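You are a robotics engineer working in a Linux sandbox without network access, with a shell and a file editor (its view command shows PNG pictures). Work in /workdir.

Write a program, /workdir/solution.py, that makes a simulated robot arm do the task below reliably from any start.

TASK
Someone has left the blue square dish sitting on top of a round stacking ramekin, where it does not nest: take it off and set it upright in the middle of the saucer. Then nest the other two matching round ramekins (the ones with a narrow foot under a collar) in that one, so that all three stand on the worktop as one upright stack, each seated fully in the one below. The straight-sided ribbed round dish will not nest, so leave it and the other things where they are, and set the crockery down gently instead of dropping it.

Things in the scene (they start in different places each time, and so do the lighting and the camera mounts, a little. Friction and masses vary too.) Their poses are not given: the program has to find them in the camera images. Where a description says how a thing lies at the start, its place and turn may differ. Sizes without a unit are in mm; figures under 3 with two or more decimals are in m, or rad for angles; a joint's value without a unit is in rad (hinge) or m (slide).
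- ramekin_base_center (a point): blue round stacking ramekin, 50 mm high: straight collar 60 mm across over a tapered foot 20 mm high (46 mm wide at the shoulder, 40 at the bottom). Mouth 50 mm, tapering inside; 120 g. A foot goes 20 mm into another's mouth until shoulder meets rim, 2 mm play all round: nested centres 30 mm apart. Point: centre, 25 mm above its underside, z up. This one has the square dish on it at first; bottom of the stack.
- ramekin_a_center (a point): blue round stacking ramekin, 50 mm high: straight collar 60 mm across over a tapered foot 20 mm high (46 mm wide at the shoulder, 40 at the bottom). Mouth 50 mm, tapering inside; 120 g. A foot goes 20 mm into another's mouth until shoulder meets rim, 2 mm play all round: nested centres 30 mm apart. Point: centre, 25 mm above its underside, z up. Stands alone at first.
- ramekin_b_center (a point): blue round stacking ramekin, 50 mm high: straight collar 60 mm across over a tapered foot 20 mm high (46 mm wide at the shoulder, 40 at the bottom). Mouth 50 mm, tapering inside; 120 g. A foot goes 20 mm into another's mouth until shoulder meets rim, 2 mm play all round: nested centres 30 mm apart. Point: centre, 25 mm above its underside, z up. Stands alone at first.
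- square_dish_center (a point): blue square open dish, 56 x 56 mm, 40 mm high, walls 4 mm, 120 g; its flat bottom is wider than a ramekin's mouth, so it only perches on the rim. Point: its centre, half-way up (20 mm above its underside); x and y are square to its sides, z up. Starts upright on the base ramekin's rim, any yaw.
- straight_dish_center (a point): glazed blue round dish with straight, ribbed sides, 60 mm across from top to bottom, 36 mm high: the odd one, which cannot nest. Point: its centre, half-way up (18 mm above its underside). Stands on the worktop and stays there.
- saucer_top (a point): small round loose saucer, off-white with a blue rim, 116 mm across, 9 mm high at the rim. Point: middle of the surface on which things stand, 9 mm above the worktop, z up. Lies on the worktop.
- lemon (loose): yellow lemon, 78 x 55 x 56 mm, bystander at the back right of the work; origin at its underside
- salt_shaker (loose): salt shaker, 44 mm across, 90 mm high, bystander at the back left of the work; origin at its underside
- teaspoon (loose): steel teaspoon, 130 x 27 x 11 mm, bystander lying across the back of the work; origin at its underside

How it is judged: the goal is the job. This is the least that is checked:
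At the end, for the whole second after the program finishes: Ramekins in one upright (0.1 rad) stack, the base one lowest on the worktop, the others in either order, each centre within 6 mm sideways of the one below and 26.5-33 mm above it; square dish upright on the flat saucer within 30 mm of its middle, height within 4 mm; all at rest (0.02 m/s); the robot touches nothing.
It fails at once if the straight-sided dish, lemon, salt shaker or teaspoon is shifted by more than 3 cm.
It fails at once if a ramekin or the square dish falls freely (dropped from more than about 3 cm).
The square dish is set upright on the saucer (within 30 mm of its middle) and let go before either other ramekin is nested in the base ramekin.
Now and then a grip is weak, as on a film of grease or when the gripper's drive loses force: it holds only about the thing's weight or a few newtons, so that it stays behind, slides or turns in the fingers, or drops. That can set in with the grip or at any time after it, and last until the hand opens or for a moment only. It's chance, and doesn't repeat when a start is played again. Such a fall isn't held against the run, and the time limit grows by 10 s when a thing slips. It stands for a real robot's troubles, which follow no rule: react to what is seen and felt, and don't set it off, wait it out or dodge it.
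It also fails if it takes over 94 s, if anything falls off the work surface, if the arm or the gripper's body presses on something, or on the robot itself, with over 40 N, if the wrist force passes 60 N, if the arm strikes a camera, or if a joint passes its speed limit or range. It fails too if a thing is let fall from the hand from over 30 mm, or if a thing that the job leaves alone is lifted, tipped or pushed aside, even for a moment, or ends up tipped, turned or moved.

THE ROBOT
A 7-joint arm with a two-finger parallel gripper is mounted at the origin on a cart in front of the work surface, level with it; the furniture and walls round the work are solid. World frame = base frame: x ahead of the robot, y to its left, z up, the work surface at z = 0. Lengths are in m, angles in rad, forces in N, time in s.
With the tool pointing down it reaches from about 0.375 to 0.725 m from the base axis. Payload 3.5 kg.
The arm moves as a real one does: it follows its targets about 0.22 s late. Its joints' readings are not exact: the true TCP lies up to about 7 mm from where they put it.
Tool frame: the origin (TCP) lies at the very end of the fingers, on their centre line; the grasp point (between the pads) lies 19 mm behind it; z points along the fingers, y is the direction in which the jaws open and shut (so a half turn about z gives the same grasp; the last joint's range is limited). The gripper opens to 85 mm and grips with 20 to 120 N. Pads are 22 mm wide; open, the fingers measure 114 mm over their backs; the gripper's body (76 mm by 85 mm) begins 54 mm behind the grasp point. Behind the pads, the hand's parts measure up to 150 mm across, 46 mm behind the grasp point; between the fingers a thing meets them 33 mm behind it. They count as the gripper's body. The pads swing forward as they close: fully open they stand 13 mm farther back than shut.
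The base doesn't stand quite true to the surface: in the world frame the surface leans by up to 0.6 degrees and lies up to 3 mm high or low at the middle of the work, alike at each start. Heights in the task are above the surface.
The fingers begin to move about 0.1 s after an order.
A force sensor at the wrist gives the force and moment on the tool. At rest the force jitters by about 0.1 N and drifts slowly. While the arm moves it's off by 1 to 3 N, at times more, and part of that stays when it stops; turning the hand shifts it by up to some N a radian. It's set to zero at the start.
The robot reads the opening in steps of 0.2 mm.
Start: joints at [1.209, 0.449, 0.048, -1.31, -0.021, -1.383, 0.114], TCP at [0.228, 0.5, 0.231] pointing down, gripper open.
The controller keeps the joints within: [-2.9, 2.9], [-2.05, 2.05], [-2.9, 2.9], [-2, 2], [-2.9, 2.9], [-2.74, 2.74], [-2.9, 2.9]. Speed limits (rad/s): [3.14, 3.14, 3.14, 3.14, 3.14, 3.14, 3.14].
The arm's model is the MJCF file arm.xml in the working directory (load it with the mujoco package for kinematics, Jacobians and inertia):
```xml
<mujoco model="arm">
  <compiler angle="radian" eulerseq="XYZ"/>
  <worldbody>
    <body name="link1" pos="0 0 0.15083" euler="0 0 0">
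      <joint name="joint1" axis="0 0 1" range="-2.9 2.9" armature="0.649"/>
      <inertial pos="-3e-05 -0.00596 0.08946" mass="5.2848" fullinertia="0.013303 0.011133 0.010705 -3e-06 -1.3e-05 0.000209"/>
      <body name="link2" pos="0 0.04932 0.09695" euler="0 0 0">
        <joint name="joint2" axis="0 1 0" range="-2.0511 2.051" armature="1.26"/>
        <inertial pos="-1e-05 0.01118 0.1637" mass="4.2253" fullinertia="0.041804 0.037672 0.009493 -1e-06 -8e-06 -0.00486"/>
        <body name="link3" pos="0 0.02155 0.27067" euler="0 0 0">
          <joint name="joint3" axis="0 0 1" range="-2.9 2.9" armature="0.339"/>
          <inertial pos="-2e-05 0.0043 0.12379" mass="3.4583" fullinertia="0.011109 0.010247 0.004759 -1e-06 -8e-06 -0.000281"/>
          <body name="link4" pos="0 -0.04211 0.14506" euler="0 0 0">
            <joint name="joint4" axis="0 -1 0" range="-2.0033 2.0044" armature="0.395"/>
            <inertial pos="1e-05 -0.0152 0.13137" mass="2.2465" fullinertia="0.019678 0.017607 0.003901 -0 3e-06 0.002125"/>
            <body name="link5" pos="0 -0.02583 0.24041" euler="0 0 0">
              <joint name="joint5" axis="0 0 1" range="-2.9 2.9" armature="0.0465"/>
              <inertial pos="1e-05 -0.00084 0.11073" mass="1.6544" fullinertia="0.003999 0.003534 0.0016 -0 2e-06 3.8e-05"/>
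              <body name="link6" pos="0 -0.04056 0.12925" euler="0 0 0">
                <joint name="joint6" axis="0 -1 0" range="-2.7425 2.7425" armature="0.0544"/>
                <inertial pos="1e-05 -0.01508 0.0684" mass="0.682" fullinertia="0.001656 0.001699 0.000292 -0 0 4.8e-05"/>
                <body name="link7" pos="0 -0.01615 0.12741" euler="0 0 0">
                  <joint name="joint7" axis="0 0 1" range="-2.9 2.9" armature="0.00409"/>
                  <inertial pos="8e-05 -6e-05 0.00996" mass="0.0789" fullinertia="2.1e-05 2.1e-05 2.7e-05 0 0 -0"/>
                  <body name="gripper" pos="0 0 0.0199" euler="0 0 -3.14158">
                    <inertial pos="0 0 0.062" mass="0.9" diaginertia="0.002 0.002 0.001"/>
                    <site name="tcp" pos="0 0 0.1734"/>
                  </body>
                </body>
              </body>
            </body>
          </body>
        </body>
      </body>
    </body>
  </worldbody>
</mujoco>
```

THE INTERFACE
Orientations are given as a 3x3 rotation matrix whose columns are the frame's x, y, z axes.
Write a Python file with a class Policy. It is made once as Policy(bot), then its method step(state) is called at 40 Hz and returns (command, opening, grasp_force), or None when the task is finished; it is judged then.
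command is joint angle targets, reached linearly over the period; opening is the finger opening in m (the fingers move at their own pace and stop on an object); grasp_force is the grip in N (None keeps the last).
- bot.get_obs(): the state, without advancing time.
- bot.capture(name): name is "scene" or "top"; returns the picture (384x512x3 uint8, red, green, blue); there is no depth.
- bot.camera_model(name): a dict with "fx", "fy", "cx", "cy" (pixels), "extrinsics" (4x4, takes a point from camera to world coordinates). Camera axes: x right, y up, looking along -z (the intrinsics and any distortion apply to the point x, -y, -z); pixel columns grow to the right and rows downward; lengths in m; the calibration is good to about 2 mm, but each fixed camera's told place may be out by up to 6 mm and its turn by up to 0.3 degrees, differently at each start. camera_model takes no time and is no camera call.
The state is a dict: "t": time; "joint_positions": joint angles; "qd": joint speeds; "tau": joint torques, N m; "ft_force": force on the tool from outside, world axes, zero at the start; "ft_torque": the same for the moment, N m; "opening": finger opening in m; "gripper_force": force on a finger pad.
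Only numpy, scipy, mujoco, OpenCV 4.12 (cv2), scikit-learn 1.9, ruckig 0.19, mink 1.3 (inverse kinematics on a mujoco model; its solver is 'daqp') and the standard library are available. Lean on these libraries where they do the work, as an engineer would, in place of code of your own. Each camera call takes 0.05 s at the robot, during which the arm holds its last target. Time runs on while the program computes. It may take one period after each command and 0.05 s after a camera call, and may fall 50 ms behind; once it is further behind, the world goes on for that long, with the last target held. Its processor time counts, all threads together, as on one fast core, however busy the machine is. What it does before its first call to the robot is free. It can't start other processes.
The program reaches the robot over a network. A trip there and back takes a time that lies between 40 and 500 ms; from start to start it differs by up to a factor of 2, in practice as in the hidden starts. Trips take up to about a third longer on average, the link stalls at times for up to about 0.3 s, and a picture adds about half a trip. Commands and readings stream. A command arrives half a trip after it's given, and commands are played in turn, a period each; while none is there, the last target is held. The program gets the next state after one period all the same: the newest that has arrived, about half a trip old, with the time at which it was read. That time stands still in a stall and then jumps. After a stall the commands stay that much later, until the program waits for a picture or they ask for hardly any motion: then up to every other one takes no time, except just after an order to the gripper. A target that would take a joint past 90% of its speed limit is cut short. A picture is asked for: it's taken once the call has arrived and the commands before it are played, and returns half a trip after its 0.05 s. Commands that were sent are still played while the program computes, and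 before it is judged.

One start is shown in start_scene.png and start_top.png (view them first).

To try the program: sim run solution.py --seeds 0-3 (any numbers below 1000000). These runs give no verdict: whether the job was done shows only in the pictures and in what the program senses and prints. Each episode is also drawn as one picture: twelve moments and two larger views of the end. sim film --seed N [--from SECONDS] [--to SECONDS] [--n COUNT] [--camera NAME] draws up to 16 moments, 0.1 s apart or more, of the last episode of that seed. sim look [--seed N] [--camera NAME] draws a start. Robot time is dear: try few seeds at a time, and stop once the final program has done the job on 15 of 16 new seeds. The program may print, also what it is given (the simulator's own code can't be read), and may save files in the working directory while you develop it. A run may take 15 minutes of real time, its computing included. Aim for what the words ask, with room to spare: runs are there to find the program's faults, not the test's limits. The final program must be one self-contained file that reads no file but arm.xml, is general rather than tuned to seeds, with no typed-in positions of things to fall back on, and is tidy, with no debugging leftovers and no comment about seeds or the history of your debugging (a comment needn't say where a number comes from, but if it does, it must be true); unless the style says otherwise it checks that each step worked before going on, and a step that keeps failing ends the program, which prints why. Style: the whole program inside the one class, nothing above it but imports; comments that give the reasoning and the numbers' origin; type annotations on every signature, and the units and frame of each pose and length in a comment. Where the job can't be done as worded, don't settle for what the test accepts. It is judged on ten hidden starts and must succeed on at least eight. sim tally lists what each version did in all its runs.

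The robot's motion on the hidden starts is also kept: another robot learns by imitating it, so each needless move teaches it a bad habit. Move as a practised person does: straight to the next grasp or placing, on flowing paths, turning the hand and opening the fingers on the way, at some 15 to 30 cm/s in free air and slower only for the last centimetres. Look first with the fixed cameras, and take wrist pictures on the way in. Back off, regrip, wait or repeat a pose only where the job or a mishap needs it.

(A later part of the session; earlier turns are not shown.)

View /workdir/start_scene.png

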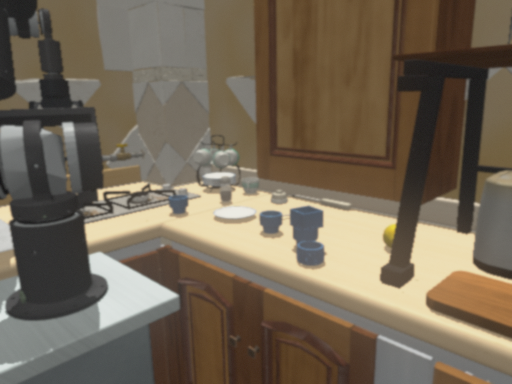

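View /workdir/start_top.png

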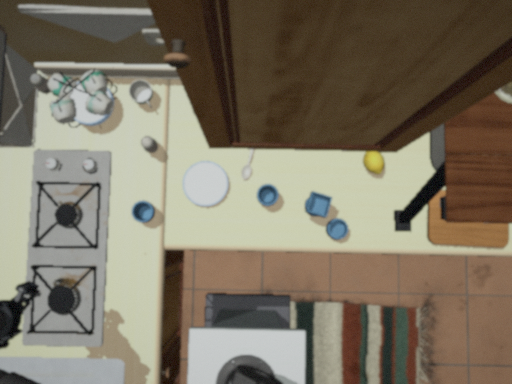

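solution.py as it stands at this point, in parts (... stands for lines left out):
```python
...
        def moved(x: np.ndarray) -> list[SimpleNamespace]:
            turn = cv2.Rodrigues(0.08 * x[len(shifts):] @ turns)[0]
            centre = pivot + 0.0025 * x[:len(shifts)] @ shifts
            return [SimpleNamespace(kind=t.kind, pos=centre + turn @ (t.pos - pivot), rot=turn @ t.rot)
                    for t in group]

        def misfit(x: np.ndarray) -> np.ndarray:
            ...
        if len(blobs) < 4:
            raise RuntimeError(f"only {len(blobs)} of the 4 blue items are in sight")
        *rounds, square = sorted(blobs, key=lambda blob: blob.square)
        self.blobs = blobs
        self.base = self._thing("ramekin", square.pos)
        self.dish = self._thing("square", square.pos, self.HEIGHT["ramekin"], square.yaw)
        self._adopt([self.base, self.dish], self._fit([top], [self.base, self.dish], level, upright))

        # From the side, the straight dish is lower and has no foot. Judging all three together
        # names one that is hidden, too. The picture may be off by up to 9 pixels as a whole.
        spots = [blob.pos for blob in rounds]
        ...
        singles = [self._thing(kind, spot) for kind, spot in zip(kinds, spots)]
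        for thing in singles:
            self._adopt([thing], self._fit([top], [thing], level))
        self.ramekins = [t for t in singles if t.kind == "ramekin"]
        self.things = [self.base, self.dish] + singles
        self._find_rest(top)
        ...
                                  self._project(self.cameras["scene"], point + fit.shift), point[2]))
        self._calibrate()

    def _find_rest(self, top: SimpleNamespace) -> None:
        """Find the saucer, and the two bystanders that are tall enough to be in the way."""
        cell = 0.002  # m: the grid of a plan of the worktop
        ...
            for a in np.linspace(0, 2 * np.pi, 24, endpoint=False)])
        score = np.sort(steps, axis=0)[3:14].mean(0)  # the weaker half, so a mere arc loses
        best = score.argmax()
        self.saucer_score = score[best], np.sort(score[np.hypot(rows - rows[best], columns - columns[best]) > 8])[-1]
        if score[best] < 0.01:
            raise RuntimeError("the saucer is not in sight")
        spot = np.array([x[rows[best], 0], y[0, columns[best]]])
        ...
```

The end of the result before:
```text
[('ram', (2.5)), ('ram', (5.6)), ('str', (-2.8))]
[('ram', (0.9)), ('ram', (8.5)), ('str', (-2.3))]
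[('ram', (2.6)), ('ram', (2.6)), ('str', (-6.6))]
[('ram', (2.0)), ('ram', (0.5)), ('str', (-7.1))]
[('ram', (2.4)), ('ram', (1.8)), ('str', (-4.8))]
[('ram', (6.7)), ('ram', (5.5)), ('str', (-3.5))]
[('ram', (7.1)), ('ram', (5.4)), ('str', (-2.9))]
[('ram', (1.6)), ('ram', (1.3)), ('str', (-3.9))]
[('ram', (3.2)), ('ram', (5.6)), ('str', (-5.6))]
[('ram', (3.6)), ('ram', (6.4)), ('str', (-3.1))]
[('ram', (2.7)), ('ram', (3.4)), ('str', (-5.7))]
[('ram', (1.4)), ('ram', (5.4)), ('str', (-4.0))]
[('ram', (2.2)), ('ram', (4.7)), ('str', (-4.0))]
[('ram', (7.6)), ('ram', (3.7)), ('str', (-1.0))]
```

```bash
cd /workdir; python - <<'E'
s=open('solution.py').read()
def rep(a,b,new):
    global s
    i=s.index(a); j=s.index(b,i) if b else len(s); s=s[:i]+new+s[j:]
def sub(a,b):
    global s
    assert a in s,a; s=s.replace(a,b)
sub("        self.blobs = blobs\n","")
rep("        self.saucer_score","        if score[best]","")
rep("        # From the side, the straight","        self.ramekins = [t","""        singles, offset = self._name_rounds([blob.pos for blob in rounds], top, scene)
""")
sub("    def _find_rest",'''    def _name_rounds(self, spots: list[np.ndarray], top: SimpleNamespace,
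                     scene: SimpleNamespace) -> tuple[list[SimpleNamespace], np.ndarray]:
        """The three round things at the spots (m), and by how many pixels the side view is off.

        From the side the straight dish is lower and has no foot; from above it is a little
        smaller. Judging all three together names even one that is hidden from the side.
        """
        fits = [{kind: self._fit([top], [self._thing(kind, spot)], np.eye(3)[:2])
                 for kind in ("ramekin", "straight")} for spot in spots]
        flat = self._project(self.cameras["scene"], np.array(spots + [self.dish.pos]))
        low, high = flat.min(0).astype(int) - 32, flat.max(0).astype(int) + 32
        pixels = np.mgrid[low[1]:high[1], low[0]:high[0]][::-1].reshape(2, -1).T
        slack = 10  # pixels: both cameras' errors at their worst
        seen = scene.cover[low[1] - slack:high[1] + slack, low[0] - slack:high[0] + slack]
        guesses = []
        for odd in range(3):
            chosen = [both["straight" if i == odd else "ramekin"] for i, both in enumerate(fits)]
            singles = [fit.group[0] for fit in chosen]
            drawn = self._draw("scene", [self.base, self.dish] + singles, pixels)
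            wrong, _, place, _ = cv2.minMaxLoc(cv2.matchTemplate(
                seen.astype(np.float32), drawn.reshape(high[1] - low[1], -1).astype(np.float32),
                cv2.TM_SQDIFF))
            # The top view's pixels count five times: it has no clutter behind the crockery.
            wrong -= 5 * sum(fit.gain for fit in chosen)
            guesses.append((wrong, singles, np.array(place) - slack))
        return min(guesses, key=lambda guess: guess[0])[1:]

    def _find_rest''')
sub('''            return [SimpleNamespace(kind=t.kind, pos=centre + turn @ (t.pos - pivot), rot=turn @ t.rot)
                    for t in group]''','''            return [SimpleNamespace(**{**vars(t), "pos": centre + turn @ (t.pos - pivot),
                                       "rot": turn @ t.rot}) for t in group]''')
open('solution.py','w').write(s)
E
cat solution.py | head -470
```

```bash
cd /workdir; sed -n '471,1000p' solution.py; awk 'length>100{print FILENAME": "FNR": "length}' solution.py
```

```text
from collections.abc import Generator
from types import SimpleNamespace
from typing import Any

import cv2
import mink
import mujoco
import numpy as np
from ruckig import InputParameter, Ruckig, Trajectory
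from scipy.ndimage import map_coordinates
from scipy.optimize import least_squares
from scipy.spatial.transform import Rotation
from scipy.special import expit


class Policy:
    """Moves the square dish to the saucer, then nests two ramekins in the one that was under it.

    The crockery is found by fitting its known outlines to the blue in both pictures. The
    cameras' told poses and the arm's readings can disagree by more than the 5 mm by which a
    foot may miss a mouth, so the cameras are tied to the arm by sighting the arm itself.
    Every set-down ends by touch, and is checked in later pictures.

    Units are m, rad, N and s, and the frame is the world frame, unless a comment says
    otherwise. Pixels are (column, row).
    A *pose* is (x, y, z, yaw) of the TCP, tool pointing down; yaw is the jaw axis's heading.
    A *thing* has a kind, pos (the middle of its underside) and rot (3x3, thing to world).
    Methods that move the arm are generators that yield once a control period.
    """

    PERIOD = 0.025  # s

    # Outlines from the task's sizes, as convex pieces: (sides, z low, radius, z high, radius),
    # m in the thing's frame. The square's radius reaches its corners.
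    SHAPES = {
        "ramekin": ((24, 0.0, 0.020, 0.020, 0.023), (24, 0.020, 0.030, 0.050, 0.030)),
        "straight": ((24, 0.0, 0.029, 0.036, 0.029),),  # half-way out its ribs
        "square": ((4, 0.0, 0.0396, 0.040, 0.0396),),
    }
    HEIGHT = {"ramekin": 0.050, "straight": 0.036, "square": 0.040}  # m
    RADIUS = {"ramekin": 0.030, "straight": 0.030, "square": 0.040}  # m, of the footprint
    WIDTH = 0.057  # m: the opening reads 55 to 60 mm on the dish or on a ramekin
    # TCP above the underside when gripped, m. At these widths the fingertips end some 5 mm
    # short of the TCP, so they hold the collar alone and stay clear of the rim below.
    GRIP_HEIGHT = {"ramekin": 0.021, "square": 0.010}
    NEST_STEP = 0.030  # m between nested ramekins
    SAUCER_RADIUS, SAUCER_HEIGHT = 0.058, 0.009  # m

    # True joint angles less their readings, rad: fitted to sightings of the arm and its load in
    # many pictures. They come to 5 mm at the TCP; sighting the arm takes out most of any rest.
    JOINT_OFFSETS = np.array([3.5, -4.5, 1.9, -3.2, 8.0, -1.9, 0.0]) * 1e-3

    # The fixed furniture, m. The worktop is z = a + b x + c y, fitted to fingertip touches;
    # the wall cupboard's corner and the shelf's side were triangulated from the two cameras.
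    WORKTOP = (0.0009, -0.0009, 0.0028)
    CUPBOARD = (0.636, 0.105, 0.105)  # it fills x above, y below and z above this corner
    SHELF_Y = -0.395
    AREA = ((0.36, 0.68), (-0.39, 0.39))  # x and y of the bare worktop, from shelf to hob

    SHRINK = 0.6  # pixels by which the blue falls short of the true outline, fitted in pictures

    OPEN = 0.082  # m: 11 mm to spare on each side of a ramekin
    GRIP_FORCE = 25.0  # N: ample for 120 g, and a jammed load slides before the wrist's limit
    FREE_SPEED, CARRY_SPEED, LIFT_SPEED = 0.30, 0.24, 0.18  # m/s
    # The arm is stiff and late: touching the worktop at 8 mm/s peaks at up to 20 N.
    ENTRY_SPEED, TOUCH_SPEED = 0.035, 0.008  # m/s
    TOUCH_FORCE = 2.0  # N over the empty hand's reading; a hanging load reads 1.2 N under it
    BUMP_FORCE = 12.0  # N: well above its 1 to 3 N error in fast motion
    CLEARANCE = 0.013  # m kept from whatever the hand or its load passes
    SAG = 0.008  # m more under a load, which may have slid down in the fingers unnoticed
    TRIES = 4  # for each thing, before giving up

    def __init__(self, bot: Any) -> None:
        self.model = mujoco.MjModel.from_xml_path("arm.xml")
        self.target = mink.Configuration(self.model)
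        self.sensed = mink.Configuration(self.model)
        self.tool_task = mink.FrameTask("tcp", "site", position_cost=1.0, orientation_cost=0.3)
        self.elbow_task = mink.PostureTask(self.model, cost=np.array([0, 0, 0.05, 0, 0, 0, 0]))
        self.limits = [mink.ConfigurationLimit(self.model, min_distance_from_limits=0.012)]
        self.corners = {kind: [self._frustum(*piece) for piece in pieces]
                        for kind, pieces in self.SHAPES.items()}

        self.bot = bot
        self.held: SimpleNamespace | None = None
        self.hold = np.zeros(3)  # the held thing's underside, m in the tool frame
        self.tare = 0.0  # N: the upward force that the empty hand last read
        self.press = np.zeros(6)  # force (N) and moment (N m) of the last touch
        self._sense(bot.get_obs())
        self.target.update(self.sensed.q)
        self.pose = self.actual.copy()  # the commanded pose
        self.opening = self.OPEN  # the commanded opening, m
        self.told = {name: bot.camera_model(name) for name in ("top", "scene")}
        self.cameras = self._cameras(np.zeros(12))
        self.first: dict[str, SimpleNamespace] = {}  # each camera's first view
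        self.ties: list[tuple] = []  # (top pixel, scene pixel, height in m) of one point
        self.marks: list[tuple] = []  # (camera, point on the arm, pixel, weights in 1/pixel)
        self.things: list[SimpleNamespace] = []
        self.job = self._work()

    def step(self, state: dict) -> tuple[np.ndarray, float, float] | None:
        self._sense(state)
        try:
            next(self.job)
        except StopIteration:
            return None
        except RuntimeError as reason:
            print(f"Stopped at {state['t']:.1f} s: {reason}")
            return None
        return self._joints(), self.opening, self.GRIP_FORCE

    # ------------------------------------------------------------------ the job

    def _work(self) -> Generator[None, None, None]:
        """Do whatever the last look says is left, so that a mishap needs no plan of its own."""
        self._survey()
        while True:
            thing = self._next_thing()
            if thing is None:
                yield from self._withdraw()
                yield from self._recover(self._misplaced(self._look("scene")))
                if self._next_thing() is None:
                    print(f"Done at {self.state['t']:.1f} s")
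                    return
                continue
            thing.tries += 1
            if thing.tries > self.TRIES:
                raise RuntimeError(f"the {thing.kind} is not in place after {self.TRIES} tries")
            lost = yield from self._pick(thing)
            if not lost:
                lost = yield from self._place(thing)
            yield from self._recover(lost)

    def _stack(self) -> list[SimpleNamespace]:
        """The base ramekin and those seated in it, lowest first."""
        stack = [self.base]
        for thing in sorted(self.ramekins, key=lambda t: t.pos[2]):
            gap = thing.pos - stack[-1].pos  # m; one caught on the rim is 20 mm too high
            if (thing is not self.held and np.hypot(*gap[:2]) < 0.008
                    and abs(gap[2] - self.NEST_STEP) < 0.006):
                stack.append(thing)
        return stack

    def _next_thing(self) -> SimpleNamespace | None:
        """The dish first; then a ramekin caught on the stack, else the nearest loose one."""
        off = self.dish.pos - self.saucer  # m; within 15 mm even its corners are on the flat
        if np.hypot(*off[:2]) > 0.015 or abs(off[2]) > 0.004:
            return self.dish
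        seated = [id(t) for t in self._stack()]
        loose = [t for t in self.ramekins if id(t) not in seated]
        return min(loose, default=None, key=lambda t: np.hypot(*(t.pos - self.pose[:3])[:2])
                   - (np.hypot(*(t.pos - self.base.pos)[:2]) < 0.05))

    def _pick(self, thing: SimpleNamespace) -> Generator[None, None, list]:
        """Grip the thing from above. Returns the things that are not where they were thought."""
        self.opening, thing.placed = self.OPEN, False
        rise = np.array([0, 0, self.GRIP_HEIGHT[thing.kind]])  # m
        if thing.kind == "square":
            yaws = np.arctan2(thing.rot[1, 0], thing.rot[0, 0]) + np.arange(-6, 7) * np.pi / 2
        else:
            yaws = self._any_yaw()
        if self.marks:
            arrived = yield from self._travel(thing.pos + rise, yaws, thing)
        else:
            # The first approach sights the arm just before the fingers pass the rim.
            above = np.array([0, 0, self.HEIGHT[thing.kind] + self.CLEARANCE])  # m
            arrived = yield from self._travel(thing.pos + above, yaws, thing, thing.pos + rise)
            yield from self._settle(0.003, 0.010)
            self._sight_arm([self._look("top"), self._look("scene")])
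            if not self.marks:
                raise RuntimeError("the cameras cannot find the arm")
            arrived = arrived and (yield from self._travel(thing.pos + rise, self.pose[3:], thing))
        thing.origin = SimpleNamespace(kind=thing.kind, pos=thing.pos.copy(), rot=thing.rot)
        if not arrived:
            return [thing]
        yield from self._settle(0.002, 0.003)

        # The arm stands still while the fingers close, so these pictures cost no motion.
        self.opening, self.tare = 0.0, self.state["ft_force"][2]
        yield
        top, scene = self._look("top"), self._look("scene")
        self._sight_arm([top, scene])
        self._update(top, skip=thing)
        lost = self._misplaced(scene)
        for _ in range(40):  # 1 s: the fingers' whole stroke takes 0.7 s
            if self.state["gripper_force"] > 0.5 * self.GRIP_FORCE:
                break
            yield
        if abs(self.state["opening"] - self.WIDTH) > 0.005:
            lost.append(thing)
        if not lost:
            # Closing has centred it along the jaw axis; across that it is where it was seen.
            across = self._tool(self.actual[3])[:, 0]
            self.hold = np.array([(thing.pos - self.actual[:3]) @ across, 0.0,
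                                  self.actual[2] - thing.pos[2]])
            self.held = thing
        return lost

    def _place(self, thing: SimpleNamespace) -> Generator[None, None, list]:
        """Set the held thing on the saucer or in the stack. Returns it in a list if that fails."""
        gap = yield from (self._set_down(self.saucer) if thing is self.dish else self._nest())
        if gap is None:
            return [thing]
        yield from self._release()
        thing.placed = True
        # Support that came too late was not the seat; a look will say where it stands.
        return [thing] if gap < -0.004 else []

    def _set_down(self, spot: np.ndarray) -> Generator[None, None, float | None]:
        """Carry the load to a flat spot (m) and feel for it.

        Returns how far above the spot it found support (m), or None if it found none.
        """
        if not (yield from self._travel(spot + [0, 0, self.CLEARANCE], self._any_yaw())):
            return None
        gap = yield from self._lower(spot)
        if gap is not None:
            self.hold[2] += max(gap, 0.0)  # early contact: it had slid down in the fingers
        return gap

    def _nest(self) -> Generator[None, None, float | None]:
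        """Carry the held ramekin to the stack and feel for its seat; returns as _set_down does."""
        top = self._stack()[-1]
        seat = top.pos + [0, 0, self.NEST_STEP]
        above = top.pos + [0, 0, self.HEIGHT["ramekin"] + self.CLEARANCE]
        if not (yield from self._travel(above, self._any_yaw(), top)):
            return None
        yield from self._settle(0.004, 0.030)  # the rest of the lag dies away before the rim
        for _ in range(3):
            gap = yield from self._lower(seat)
            if gap is None:
                return None
            # A foot on the rim stops 20 mm short, but so may one that slid down in the fingers.
            if gap > 0.010:
                gap -= self._sag(self._look("scene"))
            if gap <= 0.010:
                self.hold[2] += max(gap, 0.0)
                return gap
            # The rim meets the foot on the side away from the mouth's middle, 5 mm off or more.
            seat[:2] -= 0.005 * self._press_direction()
            if not (yield from self._follow(self._ramp(self.pose, 0.007))):
                return None
        return None

    def _lower(self, seat: np.ndarray) -> Generator[None, None, float | None]:
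        """Lower the load's underside toward the seat (m), and past it if need be, until it touches.

        Returns how far above the seat that was (m), or None if the load is gone.
        """
        goal = seat - self._tool(self.pose[3]) @ self.hold  # of the TCP
        # With the load this far into the worktop, it must be sliding up in a weak grip.
        deepest = self._worktop(seat) + self.hold[2] - 0.005
        readings: list[np.ndarray] = []
        clock, stale, speed = self.state["t"], 0, 0.0
        while self._holding() and self.actual[2] > max(deepest, self._worktop(seat) + 0.003):
            stale = stale + 1 if self.state["t"] == clock else 0
            clock = self.state["t"]
            readings.append(np.r_[self.state["ft_force"], self.state["ft_torque"]])
            # The sensor's zero wanders, so the touch is taken against 0.1 to 0.4 s before.
            self.press = readings[-1] - np.median(readings[-16:-4] or readings[:1], axis=0)
            if self.state["ft_force"][2] > self.tare + self.TOUCH_FORCE:
                break
            if stale < 2:  # never press on blind through a stall of the link
                left = self.pose[2] - goal[2]  # m; the command ends 3 mm below a touch
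                limit = np.clip(max(7.0 * (left - 0.0005), -2.0 * (left + 0.003)),
                                self.TOUCH_SPEED, self.ENTRY_SPEED if left > 0 else 0.02)
                speed = min(speed + 0.3 * self.PERIOD, limit)  # at most 0.3 m/s^2 faster
                self.pose[2] -= speed * self.PERIOD
                self.pose[:2] += 0.25 * (goal[:2] - self.pose[:2])
            yield
        # The command runs ahead of the arm: take that back, or the push would go on growing.
        self.pose[2] = self.actual[2] + 0.0005
        return self.actual[2] - goal[2] if self._holding() else None

    def _press_direction(self) -> np.ndarray:
        """Level unit vector from the load's axis to where it last touched."""
        force, moment = self.press[:3], self.press[3:]
        # The sensor sits at the gripper's root, 0.1734 m behind the TCP in arm.xml.
        lever = self._tool(self.pose[3]) @ (self.hold + [0, 0, 0.1734])
        moment = moment - np.cross(lever, force)
        offset = np.array([-moment[1], moment[0]])
        return offset / (np.linalg.norm(offset) + 1e-9)

    def _holding(self) -> bool:
        return self.state["opening"] > self.WIDTH - 0.008  # m; empty fingers go on closing

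    def _release(self) -> Generator[None, None, None]:
        """Let go of the load, and wait only until the pads are clear of it."""
        self._sense(self.state)
        thing, self.held, self.opening = self.held, None, self.OPEN
        yield
        if thing is self.dish:  # while the fingers open: the base ramekin is now uncovered
            self._update(self._look("top"))
        for _ in range(60):  # 1.5 s
            if self.state["opening"] > self.WIDTH + 0.006:  # m
                return
            yield
        raise RuntimeError("the fingers do not open")

    def _withdraw(self) -> Generator[None, None, None]:
        """Lift the fingers 45 mm clear of the stack."""
        top = self._stack()[-1].pos[2] + self.HEIGHT["ramekin"] + 0.045
        if self.pose[2] < top:
            yield from self._follow(self._ramp(self.pose, top - self.pose[2]))
        yield from self._settle(0.005, 0.015)

    def _recover(self, lost: list) -> Generator[None, None, None]:
        """Find lost things again, taking the arm out of the top camera's way if need be."""
        if not lost:
            return
        print(f"{self.state['t']:.1f} s: lost track of the {' and '.join(t.kind for t in lost)}")
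        if self.held and self._holding():
            # It would not go down, so it may sit askew: put it back, to grip it afresh.
            if (yield from self._set_down(self.held.origin.pos)) is not None:
                yield from self._release()
            elif self.held and self._holding():
                raise RuntimeError(f"the {self.held.kind} is blocked on its way back")
        self.held = None
        self.opening = self.OPEN
        yield from self._settle(0.003, 0.003)
        for thing in lost:
            for turn in (0.0, 0.45, -0.45):  # rad about the base, away from the place
                if turn:
                    yield from self._stand_aside(thing, turn)
                top, scene = self._look("top"), self._look("scene")
                if self._search(thing, top, scene):
                    self._update(top, skip=thing)  # it may have knocked the others
                    break
            else:
                raise RuntimeError(f"the {thing.kind} cannot be found")
            if thing.rot[2, 2] < 0.8:
                raise RuntimeError(f"the {thing.kind} has tipped over")

    def _stand_aside(self, thing: SimpleNamespace, turn: float) -> Generator[None, None, None]:
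        """Hover over the front of the worktop, turn (rad) round the base from the thing."""
        heading = np.clip(np.arctan2(thing.pos[1], thing.pos[0]) + turn, -0.6, 0.95)  # rad
        spot = np.array([0.46 * np.cos(heading), 0.46 * np.sin(heading), 0.13])  # m
        yield from self._travel(spot, self.pose[3] + np.radians([-45, 0, 45]))
        yield from self._settle(0.010, 0.010)

    # ------------------------------------------------------------------ motion

    @staticmethod
    def _tool(yaw: float) -> np.ndarray:
        """Tool-to-world rotation, pointing down with the jaw axis at yaw (rad)."""
        c, s = np.cos(yaw), np.sin(yaw)
        return np.array([[-s, c, 0.0], [c, s, 0.0], [0.0, 0.0, -1.0]])

    def _any_yaw(self) -> np.ndarray:
        """The yaws (rad) to choose from when the thing is round or its yaw is free."""
        return self.pose[3] + np.radians(np.arange(-90, 91, 10))

    def _sense(self, state: dict) -> None:
        """Take in a state: the measured pose, and with it the load's."""
        self.state = state
        self.sensed.update(state["joint_positions"] + self.JOINT_OFFSETS)
        site = self.sensed.data.site("tcp")
        self.actual = np.r_[site.xpos, np.arctan2(site.xmat[4], site.xmat[1])]
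        if self.held and self._holding():
            self.held.pos = site.xpos + self._tool(self.actual[3]) @ self.hold
            self.held.rot = Rotation.from_euler("z", self.actual[3]).as_matrix()

    def _joints(self) -> np.ndarray:
        """Joint targets (rad) for the commanded pose; the spare joint 3 is eased toward zero."""
        turn = mink.SO3.from_matrix(self._tool(self.pose[3]))
        self.tool_task.set_target(mink.SE3.from_rotation_and_translation(turn, self.pose[:3]))
        self.elbow_task.set_target(self.target.q * 0.9)
        for _ in range(2):
            speed = mink.solve_ik(self.target, [self.tool_task, self.elbow_task], self.PERIOD,
                                  "daqp", damping=1e-8, limits=self.limits)
            self.target.integrate_inplace(speed, self.PERIOD)
        return self.target.q - self.JOINT_OFFSETS

    def _profile(self, length: float, speed: float) -> np.ndarray:
        """Share (0 to 1) of a jerk-limited move of length (m) done after each period."""
        if length < 1e-4:
            return np.ones(1)
        move, plan = InputParameter(1), Trajectory(1)
        move.target_position = [length]
        # Gentle enough that the load's inertia stays a tenth of its weight.
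        move.max_velocity, move.max_acceleration, move.max_jerk = [speed], [0.9], [6.0]
        Ruckig(1).calculate(move, plan)
        times = np.linspace(0, plan.duration, int(plan.duration / self.PERIOD) + 2)[1:]
        return np.array([plan.at_time(t)[0][0] for t in times]) / length

    def _ramp(self, start: np.ndarray, rise: float) -> np.ndarray:
        """Poses that go straight up from the start pose by rise (m)."""
        return start + np.outer(self._profile(rise, self.LIFT_SPEED), [0, 0, rise, 0])

    def _gaps(self, poses: np.ndarray, spare: SimpleNamespace | None) -> tuple[np.ndarray, ...]:
        """How the hand, seen from above as a row of discs, stands to its surroundings.

        For each pose: the least TCP height that clears what the hand is over, the least gap to
        the furniture, and the least gap to the things, the spared one aside. All in m.
        """
        half = (self.WIDTH if self.held else self.OPEN) / 2
        # Pads, knuckles, links and body, from the task's sizes: place along the jaw axis,
        # radius, and lowest point above the TCP.
        discs = [(side * along, radius, low) for side in (-1, 1) for along, radius, low in (
            (half + 0.003, 0.014, 0.003), (half + 0.017, 0.017, 0.050), (0.035, 0.020, 0.050))]
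        discs.append((0.0, 0.043, 0.070))
        if self.held:
            discs.append((0.0, self.RADIUS[self.held.kind], -self.hold[2] - self.SAG))
        along, radius, low = np.array(discs).T
        x = poses[..., 0, None] + np.cos(poses[..., 3, None]) * along
        y = poses[..., 1, None] + np.sin(poses[..., 3, None]) * along

        things = [t for t in self.things if t is not self.held]
        posts = np.array([(*t.pos[:2], self.RADIUS[t.kind], t.pos[2] + self.HEIGHT[t.kind])
                          for t in things] + self.bystanders)  # x, y, radius, top
        beside = (np.hypot(x[..., None] - posts[:, 0], y[..., None] - posts[:, 1])
                  - posts[:, 2] - radius[:, None])
        over = posts[:, 3] - low[:, None]
        height = np.where(beside < self.CLEARANCE, over, 0.0).max(axis=(-2, -1)) + self.CLEARANCE

        front, side, _ = self.CUPBOARD
        cupboard = np.where(y > side, np.hypot(np.maximum(front - x, 0), y - side), front - x)
        furniture = (np.minimum(cupboard, y - self.SHELF_Y) - radius)[..., low > 0.01].min(-1)
        others = np.ones(len(posts), bool)
        if spare is not None:
            others = np.hypot(*(posts[:, :2] - spare.pos[:2]).T) > 0.02
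        gap = np.maximum(beside, poses[..., 2, None, None] - over)[..., others].min(axis=(-2, -1))
        return height, furniture, gap

    def _arcs(self, ends: np.ndarray, bows: np.ndarray, share: np.ndarray) -> np.ndarray:
        """Poses (route, share, 4) from here to each end pose, bowed toward the robot by bows (m)."""
        poses = self.pose + share[:, None] * (ends - self.pose)[:, None]
        poses[..., 0] -= bows[:, None] * 4 * share * (1 - share)
        return poses

    def _travel(self, point: np.ndarray, yaws: np.ndarray, spare: SimpleNamespace | None = None,
                final: np.ndarray | None = None) -> Generator[None, None, bool]:
        """Bring the load's underside, or else the TCP, to the point (m) in one flowing move.

        Of the yaws (rad) it takes the one with room for the fingers and the least turn. spare is
        the thing being approached; final is where the TCP will go on to, if that lies lower.
        """
        # Joint 7 is at zero when the jaw axis is square to the arm; it turns 2.9 rad each way.
        yaws = yaws[np.abs(yaws - np.arctan2(point[1], point[0]) + np.pi / 2) < 2.6]
        ends = np.array([np.r_[point - (self._tool(yaw) @ self.hold if self.held else 0), yaw]
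                         for yaw in yaws for _ in range(3)])
        bows = np.tile([0.0, 0.025, 0.05], len(yaws))
        lowest = ends.copy()
        if final is not None:
            lowest[:, 2] = final[2]
        furniture = self._gaps(self._arcs(ends, bows, np.linspace(0.1, 1, 10)), spare)[1]
        gap = self._gaps(lowest, spare)[2]
        # In rad of turn: each mm of room lacking below 20 mm weighs more the less is left.
        lack = np.maximum(0.020 - np.c_[furniture[:, :-1].min(1), furniture[:, -1], gap], 0)
        best = np.argmin(((lack / 0.008) ** 2).sum(1) + np.abs(ends[:, 3] - self.pose[3]) + 8 * bows)
        end = ends[best]

        reach = np.hypot(*(end - self.pose)[:2])
        speed = self.CARRY_SPEED if self.held else self.FREE_SPEED
        # A turn counts as 0.17 m a radian, which keeps joint 7 near half its speed limit.
        share = self._profile(max(reach, 0.17 * abs(end[3] - self.pose[3])), speed)
        level = self._arcs(end[None], bows[best, None], share)[0]
        if reach < 0.02 and abs(end[3] - self.pose[3]) < 0.05 and end[2] < self.pose[2]:
            floor = np.full(len(share), -1.0)  # a last correction, made as the descent begins
            floor[share < 0.8] = self.pose[2] - self.CLEARANCE
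            return (yield from self._follow(self._blend(level, floor, self.pose[2], end[2])))
        floor = self._gaps(level, spare)[0]
        sweep = reach + 0.06 * abs(end[3] - self.pose[3])  # m that a finger travels
        if self.held and self.held.pos[2] < self.held.origin.pos[2] + 0.005:
            # Rise most of the pads' reach first: a thing that stays behind is then not dragged.
            floor = np.where(share * sweep < 0.01, np.maximum(floor, self.pose[2] + 0.022), floor)
        # Within 1.5 mm of either end the hand may be low: it is on its way up, or down.
        floor[np.minimum(share, 1 - share) * sweep < 0.0015] = -1.0
        cruise = max(floor.max() + 0.006, self.pose[2], end[2])
        return (yield from self._follow(self._blend(level, floor, cruise, end[2])))
```

```text
    def _blend(self, level: np.ndarray, floor: np.ndarray, cruise: float, last: float) -> np.ndarray:
        """Overlap a rise to cruise and a fall to last with the level poses, as far as the floor
        (the least TCP height at each of them) allows. Heights in m."""
        first = self.pose[2]
        rise = first + (cruise - first) * self._profile(cruise - first, self.LIFT_SPEED)
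        fall = cruise - (cruise - last) * self._profile(cruise - last, self.LIFT_SPEED)
        steps = np.arange(len(level))
        lead = max(0, (np.searchsorted(rise, floor - 1e-6) - steps).max())
        trail = max(0, (np.searchsorted(fall[::-1], floor - 1e-6) - steps[::-1]).max())
        count = max(lead + len(level) + trail, len(rise) + len(fall))
        level = np.vstack([self.pose, level])[np.clip(np.arange(count) - lead + 1, 0, len(level))]
        level[:, 2] = np.r_[rise, np.full(count - len(rise) - len(fall), cruise), fall]
        return level

    def _follow(self, poses: np.ndarray) -> Generator[None, None, bool]:
        """Play the poses. Returns False, having stopped, on a bump or when the load is gone."""
        for index, pose in enumerate(poses):
            # Closing pads swing forward and press the thing down; that ends as the hand rises.
            force = self.state["ft_force"] * [1, 1, self.pose[2] < self.actual[2] - 0.003]
            if np.linalg.norm(force) > self.BUMP_FORCE:
                self.pose[:3] = self.actual[:3]
                for self.pose in self._ramp(self.pose, 0.02):
                    yield
                return False
            if self.held and not self._holding():
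                self.held, self.opening = None, self.OPEN
                step = pose - poses[max(index - 1, 0)]
                for fade in np.linspace(1, 0, 8):  # brake over 0.2 s
                    self.pose = self.pose + fade * step
                    yield
                return False
            self.pose = pose.copy()
            yield
        return True

    def _settle(self, sideways: float, upright: float) -> Generator[None, None, None]:
        """Let the lagging arm come within these distances (m) of its command; 1 s at most."""
        for _ in range(40):
            error = self.actual[:3] - self.pose[:3]
            if np.hypot(*error[:2]) < sideways and abs(error[2]) < upright:
                return
            yield

    # ------------------------------------------------------------------ cameras

    def _worktop(self, point: np.ndarray) -> float:
        """Height (m) of the worktop under a point."""
        return self.WORKTOP[0] + self.WORKTOP[1] * point[0] + self.WORKTOP[2] * point[1]

    def _cameras(self, errors: np.ndarray) -> dict[str, SimpleNamespace]:
        """The told cameras, each corrected by a shift (m) and a turn (rad) in world axes."""
        return {name: SimpleNamespace(
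            pos=told["extrinsics"][:3, 3] + error[:3],
            rot=cv2.Rodrigues(error[3:])[0] @ told["extrinsics"][:3, :3],
            focal=np.array([told["fx"], -told["fy"]]), centre=np.array([told["cx"], told["cy"]]))
            for (name, told), error in zip(self.told.items(), errors.reshape(2, 6))}

    @staticmethod
    def _project(camera: SimpleNamespace, points: np.ndarray) -> np.ndarray:
        """Pixels of world points (m)."""
        local = (points - camera.pos) @ camera.rot
        return camera.centre + camera.focal * local[..., :2] / -local[..., 2:]

    @staticmethod
    def _unproject(camera: SimpleNamespace, pixels: np.ndarray, z: float) -> np.ndarray:
        """The world points at height z (m) that are seen at the pixels."""
        rays = (pixels - camera.centre) / camera.focal @ camera.rot[:, :2].T - camera.rot[:, 2]
        return camera.pos + rays * (z - camera.pos[2]) / rays[..., 2:]

    def _sideways(self, point: np.ndarray) -> np.ndarray:
        """Level unit vector across the scene camera's line of sight to the point (m)."""
        across = np.cross(point - self.cameras["scene"].pos, [0, 0, 1.0])
        return across / np.linalg.norm(across)

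    def _look(self, name: str) -> SimpleNamespace:
        """A picture, how far crockery covers each pixel (0 to 1), and where the arm then was."""
        image = self.bot.capture(name).astype(np.float32)
        self._sense(self.bot.get_obs())
        view = SimpleNamespace(name=name, image=image, limbs=self._limbs(), frames={
            body: (self.sensed.data.body(body).xpos.copy(),
                   self.sensed.data.body(body).xmat.reshape(3, 3).copy())
            for body in ("link6", "gripper")})
        # Blue minus red hardly notices shadows on the yellowish worktop.
        blue = image[..., 2] - image[..., 0]
        smooth = cv2.GaussianBlur(blue, (0, 0), 0.8)
        if name not in self.first:
            box = np.array([(x, y, z) for x in self.AREA[0] for y in self.AREA[1] for z in (0, 0.17)])
            outline = cv2.convexHull(self._project(self.cameras[name], box).astype(np.int32))
            view.area = cv2.fillConvexPoly(np.zeros(blue.shape, np.uint8), outline, 1) > 0
            # Light and glare vary, so take the levels from the picture: the crockery fills
            # well over 1000 pixels, and the worktop most of the rest.
            view.blue_level = np.sort(smooth[view.area])[-600]
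            view.red_level = np.percentile(image[..., 0][view.area], 70)
            self.first[name] = view
        first = self.first[name]
        dark = first.area & (image[..., 0] < 0.72 * first.red_level)
        cell = np.ones((3, 3), np.uint8)
        core = cv2.erode((dark & (smooth > 0.3 * first.blue_level)).astype(np.uint8), cell)
        # Glare tints part of a picture, so grow from the plain blue by a threshold that follows
        # it: shaded faces lie some 15 grey levels below lit ones, and the arm's black 30 or more.
        lit = self._local_mean(smooth, core, 6.0)
        mask = dark & (smooth > np.minimum(0.3 * lit, 0.65 * lit - 16))
        mask = cv2.morphologyEx(mask * cv2.dilate(core, cell, iterations=9), cv2.MORPH_OPEN, cell)
        if name == "top":  # here the ground is all light, and the crockery's sides are dark
            blue -= 0.3 * image[..., 0]
        # At an edge, the cover is the pixel's place between the nearby inside and outside.
        inside, near = cv2.erode(mask, cell), cv2.dilate(mask, cell, iterations=2)
        inner, outer = self._local_mean(blue, inside, 1.5), self._local_mean(blue, 1 - near, 1.5)
        cover = np.clip((blue - outer) / np.maximum(inner - outer, 8.0), 0, 1)
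        view.cover = np.maximum(cover * near, inside)
        return view

    @staticmethod
    def _local_mean(values: np.ndarray, mask: np.ndarray, sigma: float) -> np.ndarray:
        """At each pixel, the mean of the values under the mask within about sigma pixels."""
        weights = mask.astype(np.float32)
        return (cv2.GaussianBlur(values * weights, (0, 0), sigma)
                / (cv2.GaussianBlur(weights, (0, 0), sigma) + 1e-9))

    def _limbs(self) -> list[tuple[np.ndarray, np.ndarray, float]]:
        """The arm as capsules (end, end, radius; m) a little fatter than it looks in pictures."""
        data = self.sensed.data
        tcp, tool = data.site("tcp").xpos.copy(), data.site("tcp").xmat.reshape(3, 3)
        wrist, axis = data.body("link6").xpos.copy(), data.body("link6").xmat.reshape(3, 3)[:, 1]
        limbs = [(data.body("link5").xpos.copy(), wrist + 0.04 * axis, 0.045),
                 (data.body("link4").xpos - 0.026 * axis, data.body("link5").xpos.copy(), 0.055),
                 (wrist - 0.01 * axis, wrist + 0.085 * axis, 0.052),
                 (tcp - 0.115 * tool[:, 2], wrist, 0.047)]
        half = self.state["opening"] / 2
        for side in (tool[:, 1], -tool[:, 1]):
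            tip, joint, knuckle = (tcp + out * side - back * tool[:, 2] for out, back in (
                (half + 0.006, 0.014), (half + 0.012, 0.060), (0.050, 0.105)))
            limbs += [(tip, joint, 0.015), (joint, knuckle, 0.024)]
        return limbs

    def _hidden(self, view: SimpleNamespace, point: np.ndarray) -> np.ndarray:
        """The pixels in which the arm may hide something near the point (m)."""
        camera = self.cameras[view.name]
        hidden = np.zeros(view.cover.shape, np.uint8)
        for *ends, radius in view.limbs:
            depth = ((camera.pos - ends) @ camera.rot[:, 2]).min()
            if 0.2 < depth < (camera.pos - point) @ camera.rot[:, 2] + 0.04:
                a, b = np.rint(self._project(camera, np.array(ends))).astype(int).tolist()
                cv2.line(hidden, a, b, 1, int(2 * radius * camera.focal[0] / depth) + 2)
        return hidden > 0

    def _find_edges(self, view: SimpleNamespace, points: np.ndarray, normals: np.ndarray,
                    shifts: tuple[np.ndarray, np.ndarray]) -> tuple[np.ndarray, np.ndarray]:
        """The pixel shift, from a grid of column and row shifts, that best lays edge points of
        the arm (m, with unit normals) on edges in the picture; and each point's edge strength."""
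        camera = self.cameras[view.name]
        pixels = self._project(camera, points)
        across = self._project(camera, points + 0.001 * normals) - pixels
        across /= np.linalg.norm(across, axis=1, keepdims=True)
        low = np.maximum(pixels.min(0).astype(int) - 16, 0)
        high = pixels.max(0).astype(int) + 17
        crops = [cv2.GaussianBlur(v.image[low[1]:high[1], low[0]:high[0]], (0, 0), 0.6)
                 for v in (view, self.first[view.name])]

        def strength(tried: np.ndarray) -> np.ndarray:
            at = pixels - low + tried[:, None]
            now, before = (np.linalg.norm(np.subtract(*(
                cv2.remap(crop, (at + side * across).astype(np.float32), None, cv2.INTER_CUBIC,
                          borderMode=cv2.BORDER_REPLICATE) for side in (0.7, -0.7))), axis=-1)
                for crop in crops)
            # Edges of the kitchen, which the first picture has too, count for less.
            return now * now / (now + 2 * before + 1e-6)

        tried = np.stack(np.meshgrid(*shifts), -1).reshape(-1, 2)
        best = tried[np.sqrt(strength(tried)).sum(1).argmax()]
        fine = [np.linspace(-0.8, 0.8, 17) * (len(s) > 1) for s in shifts]
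        tried = best + np.unique(np.stack(np.meshgrid(*fine), -1).reshape(-1, 2), axis=0)
        found = strength(tried)
        index = found.sum(1).argmax()
        return tried[index], found[index]

    def _sight_arm(self, views: list[SimpleNamespace]) -> None:
        """Find the wrist from above and the gripper's body from the side, then recalibrate."""
        search = np.arange(-10.0, 10.1)  # pixels: some 20 mm, all the errors at their worst
        for view in views:
            eye = self.cameras[view.name].pos
            origin, frame = view.frames["link6" if view.name == "top" else "gripper"]
            axis = frame[:, 1 if view.name == "top" else 2]
            out = np.cross(axis, eye - origin)
            out /= np.linalg.norm(out)
            if view.name == "top":
                # The wrist is a drum on joint 6's axis. Measured in pictures: radius 37 mm, a dark
                # ring (30 mm wide, radius 41 mm) on the forearm's axis, a light band either side.
                mark, up = origin + 0.04056 * axis, np.cross(out, axis)
                edges = [(mark + along * axis + radius * (np.cos(a) * up + np.sin(a) * out), axis)
                         for along, radius in ((-0.015, 0.039), (0.015, 0.039), (0.0385, 0.037))
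                         for a in np.linspace(-0.6, 0.6, 9)]
                edges += [(mark + along * axis + (0.041 if abs(along) < 0.015 else 0.037) * out, out)
                          for along in np.r_[-0.033:-0.02:0.004, -0.01:0.011:0.003, 0.02:0.06:0.003]]
                shifts, weights = (search, search), np.array([2.0, 2.0])
            else:
                # The body is 76 mm across for its first 35 mm; only its sides are telling.
                mark = origin + 0.015 * axis
                edges = [(mark + along * axis + side * 0.0375 * out, out)
                         for along in np.linspace(-0.014, 0.014, 10) for side in (-1, 1)]
                shifts, weights = (search, np.zeros(1)), np.array([2.5, 0.0])
            shift, strength = self._find_edges(view, *np.array(edges).transpose(1, 0, 2), shifts)
            if np.percentile(strength, 30) > 6.0:  # grey levels; noise alone gives about 2
                pixel = self._project(self.cameras[view.name], mark) + shift
                self.marks.append((view.name, mark, pixel, weights))
        self._calibrate()

    def _calibrate(self) -> None:
        """Find the camera poses that best explain all sightings, and move what was seen along."""
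        spread = np.tile(np.repeat([0.0035, 0.003], 3), 2)  # m and rad, from the told tolerances

        def misfit(errors: np.ndarray) -> np.ndarray:
            cameras = self._cameras(errors * spread)
            ties = [2.5 * (self._project(cameras["scene"], self._unproject(cameras["top"], top, z))
                           - scene) for top, scene, z in self.ties]  # good to 0.4 pixels
            marks = [weights * (self._project(cameras[name], point) - pixel)
                     for name, point, pixel, weights in self.marks]
            return np.concatenate([errors, *ties, *marks])

        before = self.cameras["top"]
        errors = least_squares(misfit, np.zeros(12), loss="soft_l1", f_scale=2.0, xtol=1e-3).x
        self.cameras = self._cameras(errors * spread)
        for point in [self.saucer] + [t.pos for t in self.things]:
            point[:] = self._unproject(self.cameras["top"], self._project(before, point), point[2])

    # ------------------------------------------------------------------ crockery

    @staticmethod
    def _frustum(sides: int, z0: float, r0: float, z1: float, r1: float) -> np.ndarray:
        """Corners (m, thing's frame) of a convex piece; four sides lie square to the axes."""
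        angles = (np.arange(sides) + 0.5) * 2 * np.pi / sides
        return np.array([(r * np.cos(a), r * np.sin(a), z)
                         for z, r in ((z0, r0), (z1, r1)) for a in angles])

    def _thing(self, kind: str, point: np.ndarray, height: float = 0.0,
               yaw: float = 0.0) -> SimpleNamespace:
        """An upright thing over the point, its underside height (m) above the worktop."""
        return SimpleNamespace(kind=kind, pos=np.r_[point[:2], self._worktop(point) + height],
                               rot=Rotation.from_euler("z", yaw).as_matrix(), tries=0, placed=False)

    def _middle(self, thing: SimpleNamespace) -> np.ndarray:
        """The thing's centre, m."""
        return thing.pos + thing.rot[:, 2] * self.HEIGHT[thing.kind] / 2

    def _draw(self, name: str, things: list[SimpleNamespace], pixels: np.ndarray) -> np.ndarray:
        """How far the things' outlines, blurred as the camera blurs them, cover the pixels."""
        depth = np.full(len(pixels), -20.0)  # pixels inside the nearest outline
< truncated lines 248-273 >
... 7
            pixels = np.mgrid[low[0]:high[0], low[1]:high[1]].reshape(2, -1).T
            pixels = pixels[(pixels < view.cover.shape[::-1]).all(1)]
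            size += self._draw(view.name, group, pixels).sum()
            pixels = pixels[~self._hidden(view, pivot)[pixels[:, 1], pixels[:, 0]]]
            patches.append((view.name, pixels.astype(float), self._draw(view.name, others, pixels),
                            view.cover[pixels[:, 1], pixels[:, 0]]))

        # One unit of either unknown moves the outline by about a pixel: 2.5 mm or 0.08 rad.
        def moved(x: np.ndarray) -> list[SimpleNamespace]:
            turn = cv2.Rodrigues(0.08 * x[len(shifts):] @ turns)[0]
            centre = pivot + 0.0025 * x[:len(shifts)] @ shifts
            return [SimpleNamespace(**{**vars(t), "pos": centre + turn @ (t.pos - pivot),
                                       "rot": turn @ t.rot}) for t in group]

        def misfit(x: np.ndarray) -> np.ndarray:
            things = moved(x)
            return np.concatenate([0.1 * x] + [np.maximum(self._draw(name, things, pixels), rest) - seen
                                               for name, pixels, rest, seen in patches])

        unmoved = np.zeros(len(shifts) + len(turns))
        fit = least_squares(misfit, unmoved, ftol=2e-3, max_nfev=15)
        gain = sum(((rest - seen) ** 2).sum() for _, _, rest, seen in patches) - 2 * fit.cost
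        # A pixel of outline that faces a shift adds about 0.3 to the curvature: ask for ten.
        slopes = fit.jac[:, :len(shifts)]
        curvature = np.linalg.eigvalsh(slopes.T @ slopes)[0]
        return SimpleNamespace(group=moved(fit.x), shift=0.0025 * fit.x[:len(shifts)] @ shifts,
                               start=(misfit(unmoved) ** 2).sum() / size, misfit=2 * fit.cost / size,
                               gain=gain, sure=curvature > 3.0 and gain > 0.15 * size)

    @staticmethod
    def _adopt(group: list[SimpleNamespace], fit: SimpleNamespace) -> None:
        for thing, moved in zip(group, fit.group):
            thing.pos, thing.rot = moved.pos, moved.rot

    def _blobs(self, mask: np.ndarray, least: int) -> list[SimpleNamespace]:
        """The top view's blobs of at least so many pixels, largest first: each one's middle (m),
        how square it is (0 for a disc, 0.43 for a square) and the yaw of its sides (rad)."""
        _, labels, stats, _ = cv2.connectedComponentsWithStats(mask.astype(np.uint8))
        blobs = []
        for label in 1 + np.argsort(-stats[1:, cv2.CC_STAT_AREA]):
            if stats[label, cv2.CC_STAT_AREA] >= least:
                pixels = np.argwhere(labels == label)[:, ::-1]
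                points = self._unproject(self.cameras["top"], pixels, 0.035)
                spokes = (points - points.mean(0)) @ [1, 1j, 0]
                corners = (spokes ** 4).sum() / (np.abs(spokes) ** 4).sum()
                blobs.append(SimpleNamespace(pos=points.mean(0), square=abs(corners),
                                             yaw=np.angle(-corners) / 4))
        return blobs

    def _survey(self) -> None:
        """Find and name everything from the first two pictures."""
        top, scene = self._look("top"), self._look("scene")
        level, upright = np.eye(3)[:2], [0, 0, 1.0]
        blobs = self._blobs(top.cover > 0.5, 220)[:4]  # a ramekin fills about 400 pixels
        if len(blobs) < 4:
            raise RuntimeError(f"only {len(blobs)} of the 4 blue items are in sight")
        *rounds, square = sorted(blobs, key=lambda blob: blob.square)
        self.base = self._thing("ramekin", square.pos)
        self.dish = self._thing("square", square.pos, self.HEIGHT["ramekin"], square.yaw)
        self._adopt([self.base, self.dish], self._fit([top], [self.base, self.dish], level, upright))

        singles, offset = self._name_rounds([blob.pos for blob in rounds], top, scene)
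        self.ramekins = [t for t in singles if t.kind == "ramekin"]
        self.things = [self.base, self.dish] + singles
        self._find_rest(top)

        # Points seen by both cameras tie them together: roughly at first, then one by one.
        groups = [[self.base, self.dish]] + [[thing] for thing in singles]
        points = [self._middle(group[-1]) for group in groups]
        self.ties = [(self._project(self.cameras["top"], point),
                      self._project(self.cameras["scene"], point) + offset, point[2]) for point in points]
        self._calibrate()
        # The dish need not sit centrally: the side view shows by how much it is off.
        across = self._sideways(self.base.pos)
        under, over = (self._fit([scene], [t], [across, upright]) for t in (self.base, self.dish))
        if under.sure and over.sure:
            self.base.pos += across * ((under.shift - over.shift) @ across)
        self._adopt([self.dish], self._fit([top], [self.dish], level, upright))
        self.ties = []
        for group in groups:
            point = self._middle(group[-1])
            fit = self._fit([scene], group, [self._sideways(point), upright])
            if fit.sure:
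                self.ties.append((self._project(self.cameras["top"], point),
                                  self._project(self.cameras["scene"], point + fit.shift), point[2]))
        self._calibrate()

    def _name_rounds(self, spots: list[np.ndarray], top: SimpleNamespace,
                     scene: SimpleNamespace) -> tuple[list[SimpleNamespace], np.ndarray]:
        """The three round things at the spots (m), and by how many pixels the side view is off.

        From the side the straight dish is lower and has no foot; from above it is a little
        smaller. Judging all three together names even one that is hidden from the side.
        """
        fits = [{kind: self._fit([top], [self._thing(kind, spot)], np.eye(3)[:2])
                 for kind in ("ramekin", "straight")} for spot in spots]
        flat = self._project(self.cameras["scene"], np.array(spots + [self.dish.pos]))
        low, high = flat.min(0).astype(int) - 32, flat.max(0).astype(int) + 32
        pixels = np.mgrid[low[1]:high[1], low[0]:high[0]][::-1].reshape(2, -1).T
        slack = 10  # pixels: both cameras' errors at their worst
        seen = scene.cover[low[1] - slack:high[1] + slack, low[0] - slack:high[0] + slack]
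        guesses = []
        for odd in range(3):
            chosen = [both["straight" if i == odd else "ramekin"] for i, both in enumerate(fits)]
            singles = [fit.group[0] for fit in chosen]
            drawn = self._draw("scene", [self.base, self.dish] + singles, pixels)
            wrong, _, place, _ = cv2.minMaxLoc(cv2.matchTemplate(
                seen.astype(np.float32), drawn.reshape(high[1] - low[1], -1).astype(np.float32),
                cv2.TM_SQDIFF))
            # The top view's pixels count five times: it has no clutter behind the crockery.
            wrong -= 5 * sum(fit.gain for fit in chosen)
            guesses.append((wrong, singles, np.array(place) - slack))
        return min(guesses, key=lambda guess: guess[0])[1:]

    def _find_rest(self, top: SimpleNamespace) -> None:
        """Find the saucer, and the two bystanders that are tall enough to be in the way."""
        cell = 0.002  # m: the grid of a plan of the worktop
        x, y = np.mgrid[slice(*self.AREA[0], cell), slice(*self.AREA[1], cell)]
        plans = []
        for z in (self.SAUCER_HEIGHT, 0.04):
            at = self._project(self.cameras["top"], np.stack([x, y, np.full_like(x, z)], -1))
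            _, green, blue = cv2.split(cv2.remap(cv2.GaussianBlur(top.image, (0, 0), 0.7),
                                                 at.astype(np.float32), None, cv2.INTER_LINEAR))
            yellow = (green - blue) / (green + blue + 20)
            plans.append(yellow - np.median(yellow))

        # The saucer may be as bright as the worktop, but it is less yellow all round its rim.
        rows, columns = np.nonzero((x < self.CUPBOARD[0] - 0.03) & (x > self.AREA[0][0] + 0.04))
        steps = np.array([np.subtract(*(plans[0][
            np.clip(rows + round(radius / cell * np.cos(a)), 0, x.shape[0] - 1),
            np.clip(columns + round(radius / cell * np.sin(a)), 0, x.shape[1] - 1)]
            for radius in (self.SAUCER_RADIUS + 0.009, self.SAUCER_RADIUS)))
            for a in np.linspace(0, 2 * np.pi, 24, endpoint=False)])
        score = np.sort(steps, axis=0)[3:14].mean(0)  # the weaker half, so a mere arc loses
        best = score.argmax()
        if score[best] < 0.01:
            raise RuntimeError("the saucer is not in sight")
        spot = np.array([x[rows[best], 0], y[0, columns[best]]])
        self.saucer = np.r_[spot, self._worktop(spot) + self.SAUCER_HEIGHT]

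        # At the back, the lemon is the yellowest patch on the right, and the salt shaker the
        # greyest and darkest on the left. Each is kept as x, y, radius and top, m.
        free = (x > 0.53) & (np.hypot(x - spot[0], y - spot[1]) > self.SAUCER_RADIUS + 0.02)
        for thing in self.things:
            free &= np.hypot(x - thing.pos[0], y - thing.pos[1]) > 0.06
        patches = cv2.GaussianBlur(plans[1], (0, 0), 0.008 / cell)
        lemon = np.where(free & (y < -0.1) & (x < self.CUPBOARD[0] - 0.01), patches, -1).argmax()
        patches += 0.08 * cv2.GaussianBlur(green / np.median(green), (0, 0), 0.008 / cell)
        salt = np.where(free & (y > 0.2) & (y < 0.36), patches, np.inf).argmin()
        self.bystanders = [(x.flat[lemon], y.flat[lemon], 0.039, 0.056),
                           (x.flat[salt], y.flat[salt], 0.028, 0.090),
                           (*spot, self.SAUCER_RADIUS, self.saucer[2])]

    def _update(self, top: SimpleNamespace, skip: SimpleNamespace | None = None) -> None:
        """Refit the stack and the loose ramekins, as far as the top view shows them."""
        stack = self._stack()
        groups = [[t] for t in self.ramekins if not any(t is s for s in stack)] + [stack]
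        for group in groups:
            if skip is None or np.hypot(*(group[0].pos - skip.pos)[:2]) > 0.05:
                fit = self._fit([top], group, np.eye(3)[:2])
                if fit.sure and fit.misfit < 0.06:
                    self._adopt(group, fit)

    def _misplaced(self, scene: SimpleNamespace) -> list[SimpleNamespace]:
        """The dish and the stack's top ramekin, if set down but seen not to be in place."""
        wrong = []
        for thing in (self.dish, self._stack()[-1]):
            if thing.placed:
                fit = self._fit([scene], [thing], [self._sideways(thing.pos), [0, 0, 1.0]])
                # Wrong if it fits nowhere near, or fits much better somewhere else.
                if fit.misfit > 0.25 or (np.linalg.norm(fit.shift) > 0.009
                                         and fit.start - fit.misfit > 0.08):
                    wrong.append(thing)
        return wrong

    def _sag(self, scene: SimpleNamespace) -> float:
        """How far (m) the load is seen to have slid down in the fingers, which is then allowed for."""
        fit = self._fit([scene], [self.held], [self._sideways(self.held.pos), [0, 0, 1.0]])
        # The side view's heights are good to 3 mm.
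        sag = -fit.shift[2] if fit.sure and fit.misfit < 0.1 and fit.shift[2] < -0.004 else 0.0
        self.hold[2] += sag
        return sag

    def _search(self, thing: SimpleNamespace, top: SimpleNamespace, scene: SimpleNamespace) -> bool:
        """Look for a lost thing in both views; True if it is found, and its pose updated."""
        others = [t for t in self.things if t is not thing]
        stack = [t for t in self._stack() if t is not thing]
        seat = self._thing(thing.kind, stack[-1].pos, len(stack) * self.NEST_STEP)
        # If it stayed behind or slid into its seat, the side view is proof enough.
        for guess in [thing.origin] + [seat] * (thing.kind == "ramekin"):
            fit = self._fit([scene], [guess], [self._sideways(guess.pos), [0, 0, 1.0]], others=others)
            if fit.sure and fit.misfit < 0.07 and np.linalg.norm(fit.shift * [1, 1, 2]) < 0.005:
                thing.pos, thing.rot = guess.pos + fit.shift * [1, 1, 0], guess.rot
                return True

        # Otherwise it is the blue that nothing else explains, or lies on one of the others.
        pixels = np.argwhere(top.cover > 0.5)[:, ::-1]
        stray = np.zeros(top.cover.shape, bool)
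        stray[tuple(pixels[self._draw("top", others, pixels) < 0.005].T[::-1])] = True
        blobs = self._blobs(stray, 100)[:2]
        standing = [self._thing(thing.kind, blob.pos, 0.0, blob.yaw) for blob in blobs]
        standing += [self._thing(thing.kind, t.pos, t.pos[2] + self.HEIGHT[t.kind] - 0.015)
                     for t in others if t is stack[-1] or t.kind != "ramekin"]
        fallen = []
        for blob in self._blobs(stray, 300)[:1]:  # only if nearly all of it shows
            # On its side, or for a ramekin upside down; the dish's outline is alike both ways up.
            lies = [(np.pi / 2, k * np.pi / 4) for k in range(8)] + [(np.pi, 0.0)]
            for tilt, yaw in lies[:4] if thing.kind == "square" else lies:
                guess = self._thing(thing.kind, blob.pos, 0.028)
                guess.rot = Rotation.from_euler("yz", [tilt, yaw]).as_matrix()
                guess.pos -= guess.rot[:, 2] * self.HEIGHT[thing.kind] / 2
                fallen.append(guess)
        best = None
        for guesses in (standing, fallen):
            for guess in guesses:
                spins = guess.rot.T[:3 if thing.kind == "square" else 2]
                fit = self._fit([top, scene], [guess], np.eye(3), spins, others)
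                # Things mostly land as they were held, so a later guess must do clearly better.
                if fit.sure and (best is None or fit.gain > 1.02 * best.gain):
                    best = fit
            if best is not None and best.misfit < 0.03:
                break
        if best is None or best.misfit > 0.07:
            return False
        self._adopt([thing], best)
        self._bed_down(thing)
        return True

    def _bed_down(self, thing: SimpleNamespace) -> None:
        """A thing seen nearly upright and nearly on the worktop or the saucer is exactly so."""
        on_saucer = np.hypot(*(thing.pos - self.saucer)[:2]) < self.SAUCER_RADIUS - 0.015
        floor = self.saucer[2] if on_saucer else self._worktop(thing.pos)
        if thing.rot[2, 2] > 0.97 and abs(thing.pos[2] - floor) < 0.005:
            thing.pos = np.r_[self._middle(thing)[:2], floor]
            thing.rot = Rotation.from_euler("z", np.arctan2(*thing.rot[1::-1, 0])).as_matrix()
solution.py: 425: 101
solution.py: 449: 101
solution.py: 471: 101
solution.py: 557: 102
solution.py: 663: 101
solution.py: 664: 101
solution.py: 724: 103
solution.py: 760: 104
solution.py: 770: 101
solution.py: 803: 101
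solution.py: 814: 106
solution.py: 828: 101
solution.py: 920: 103
solution.py: 934: 102
```

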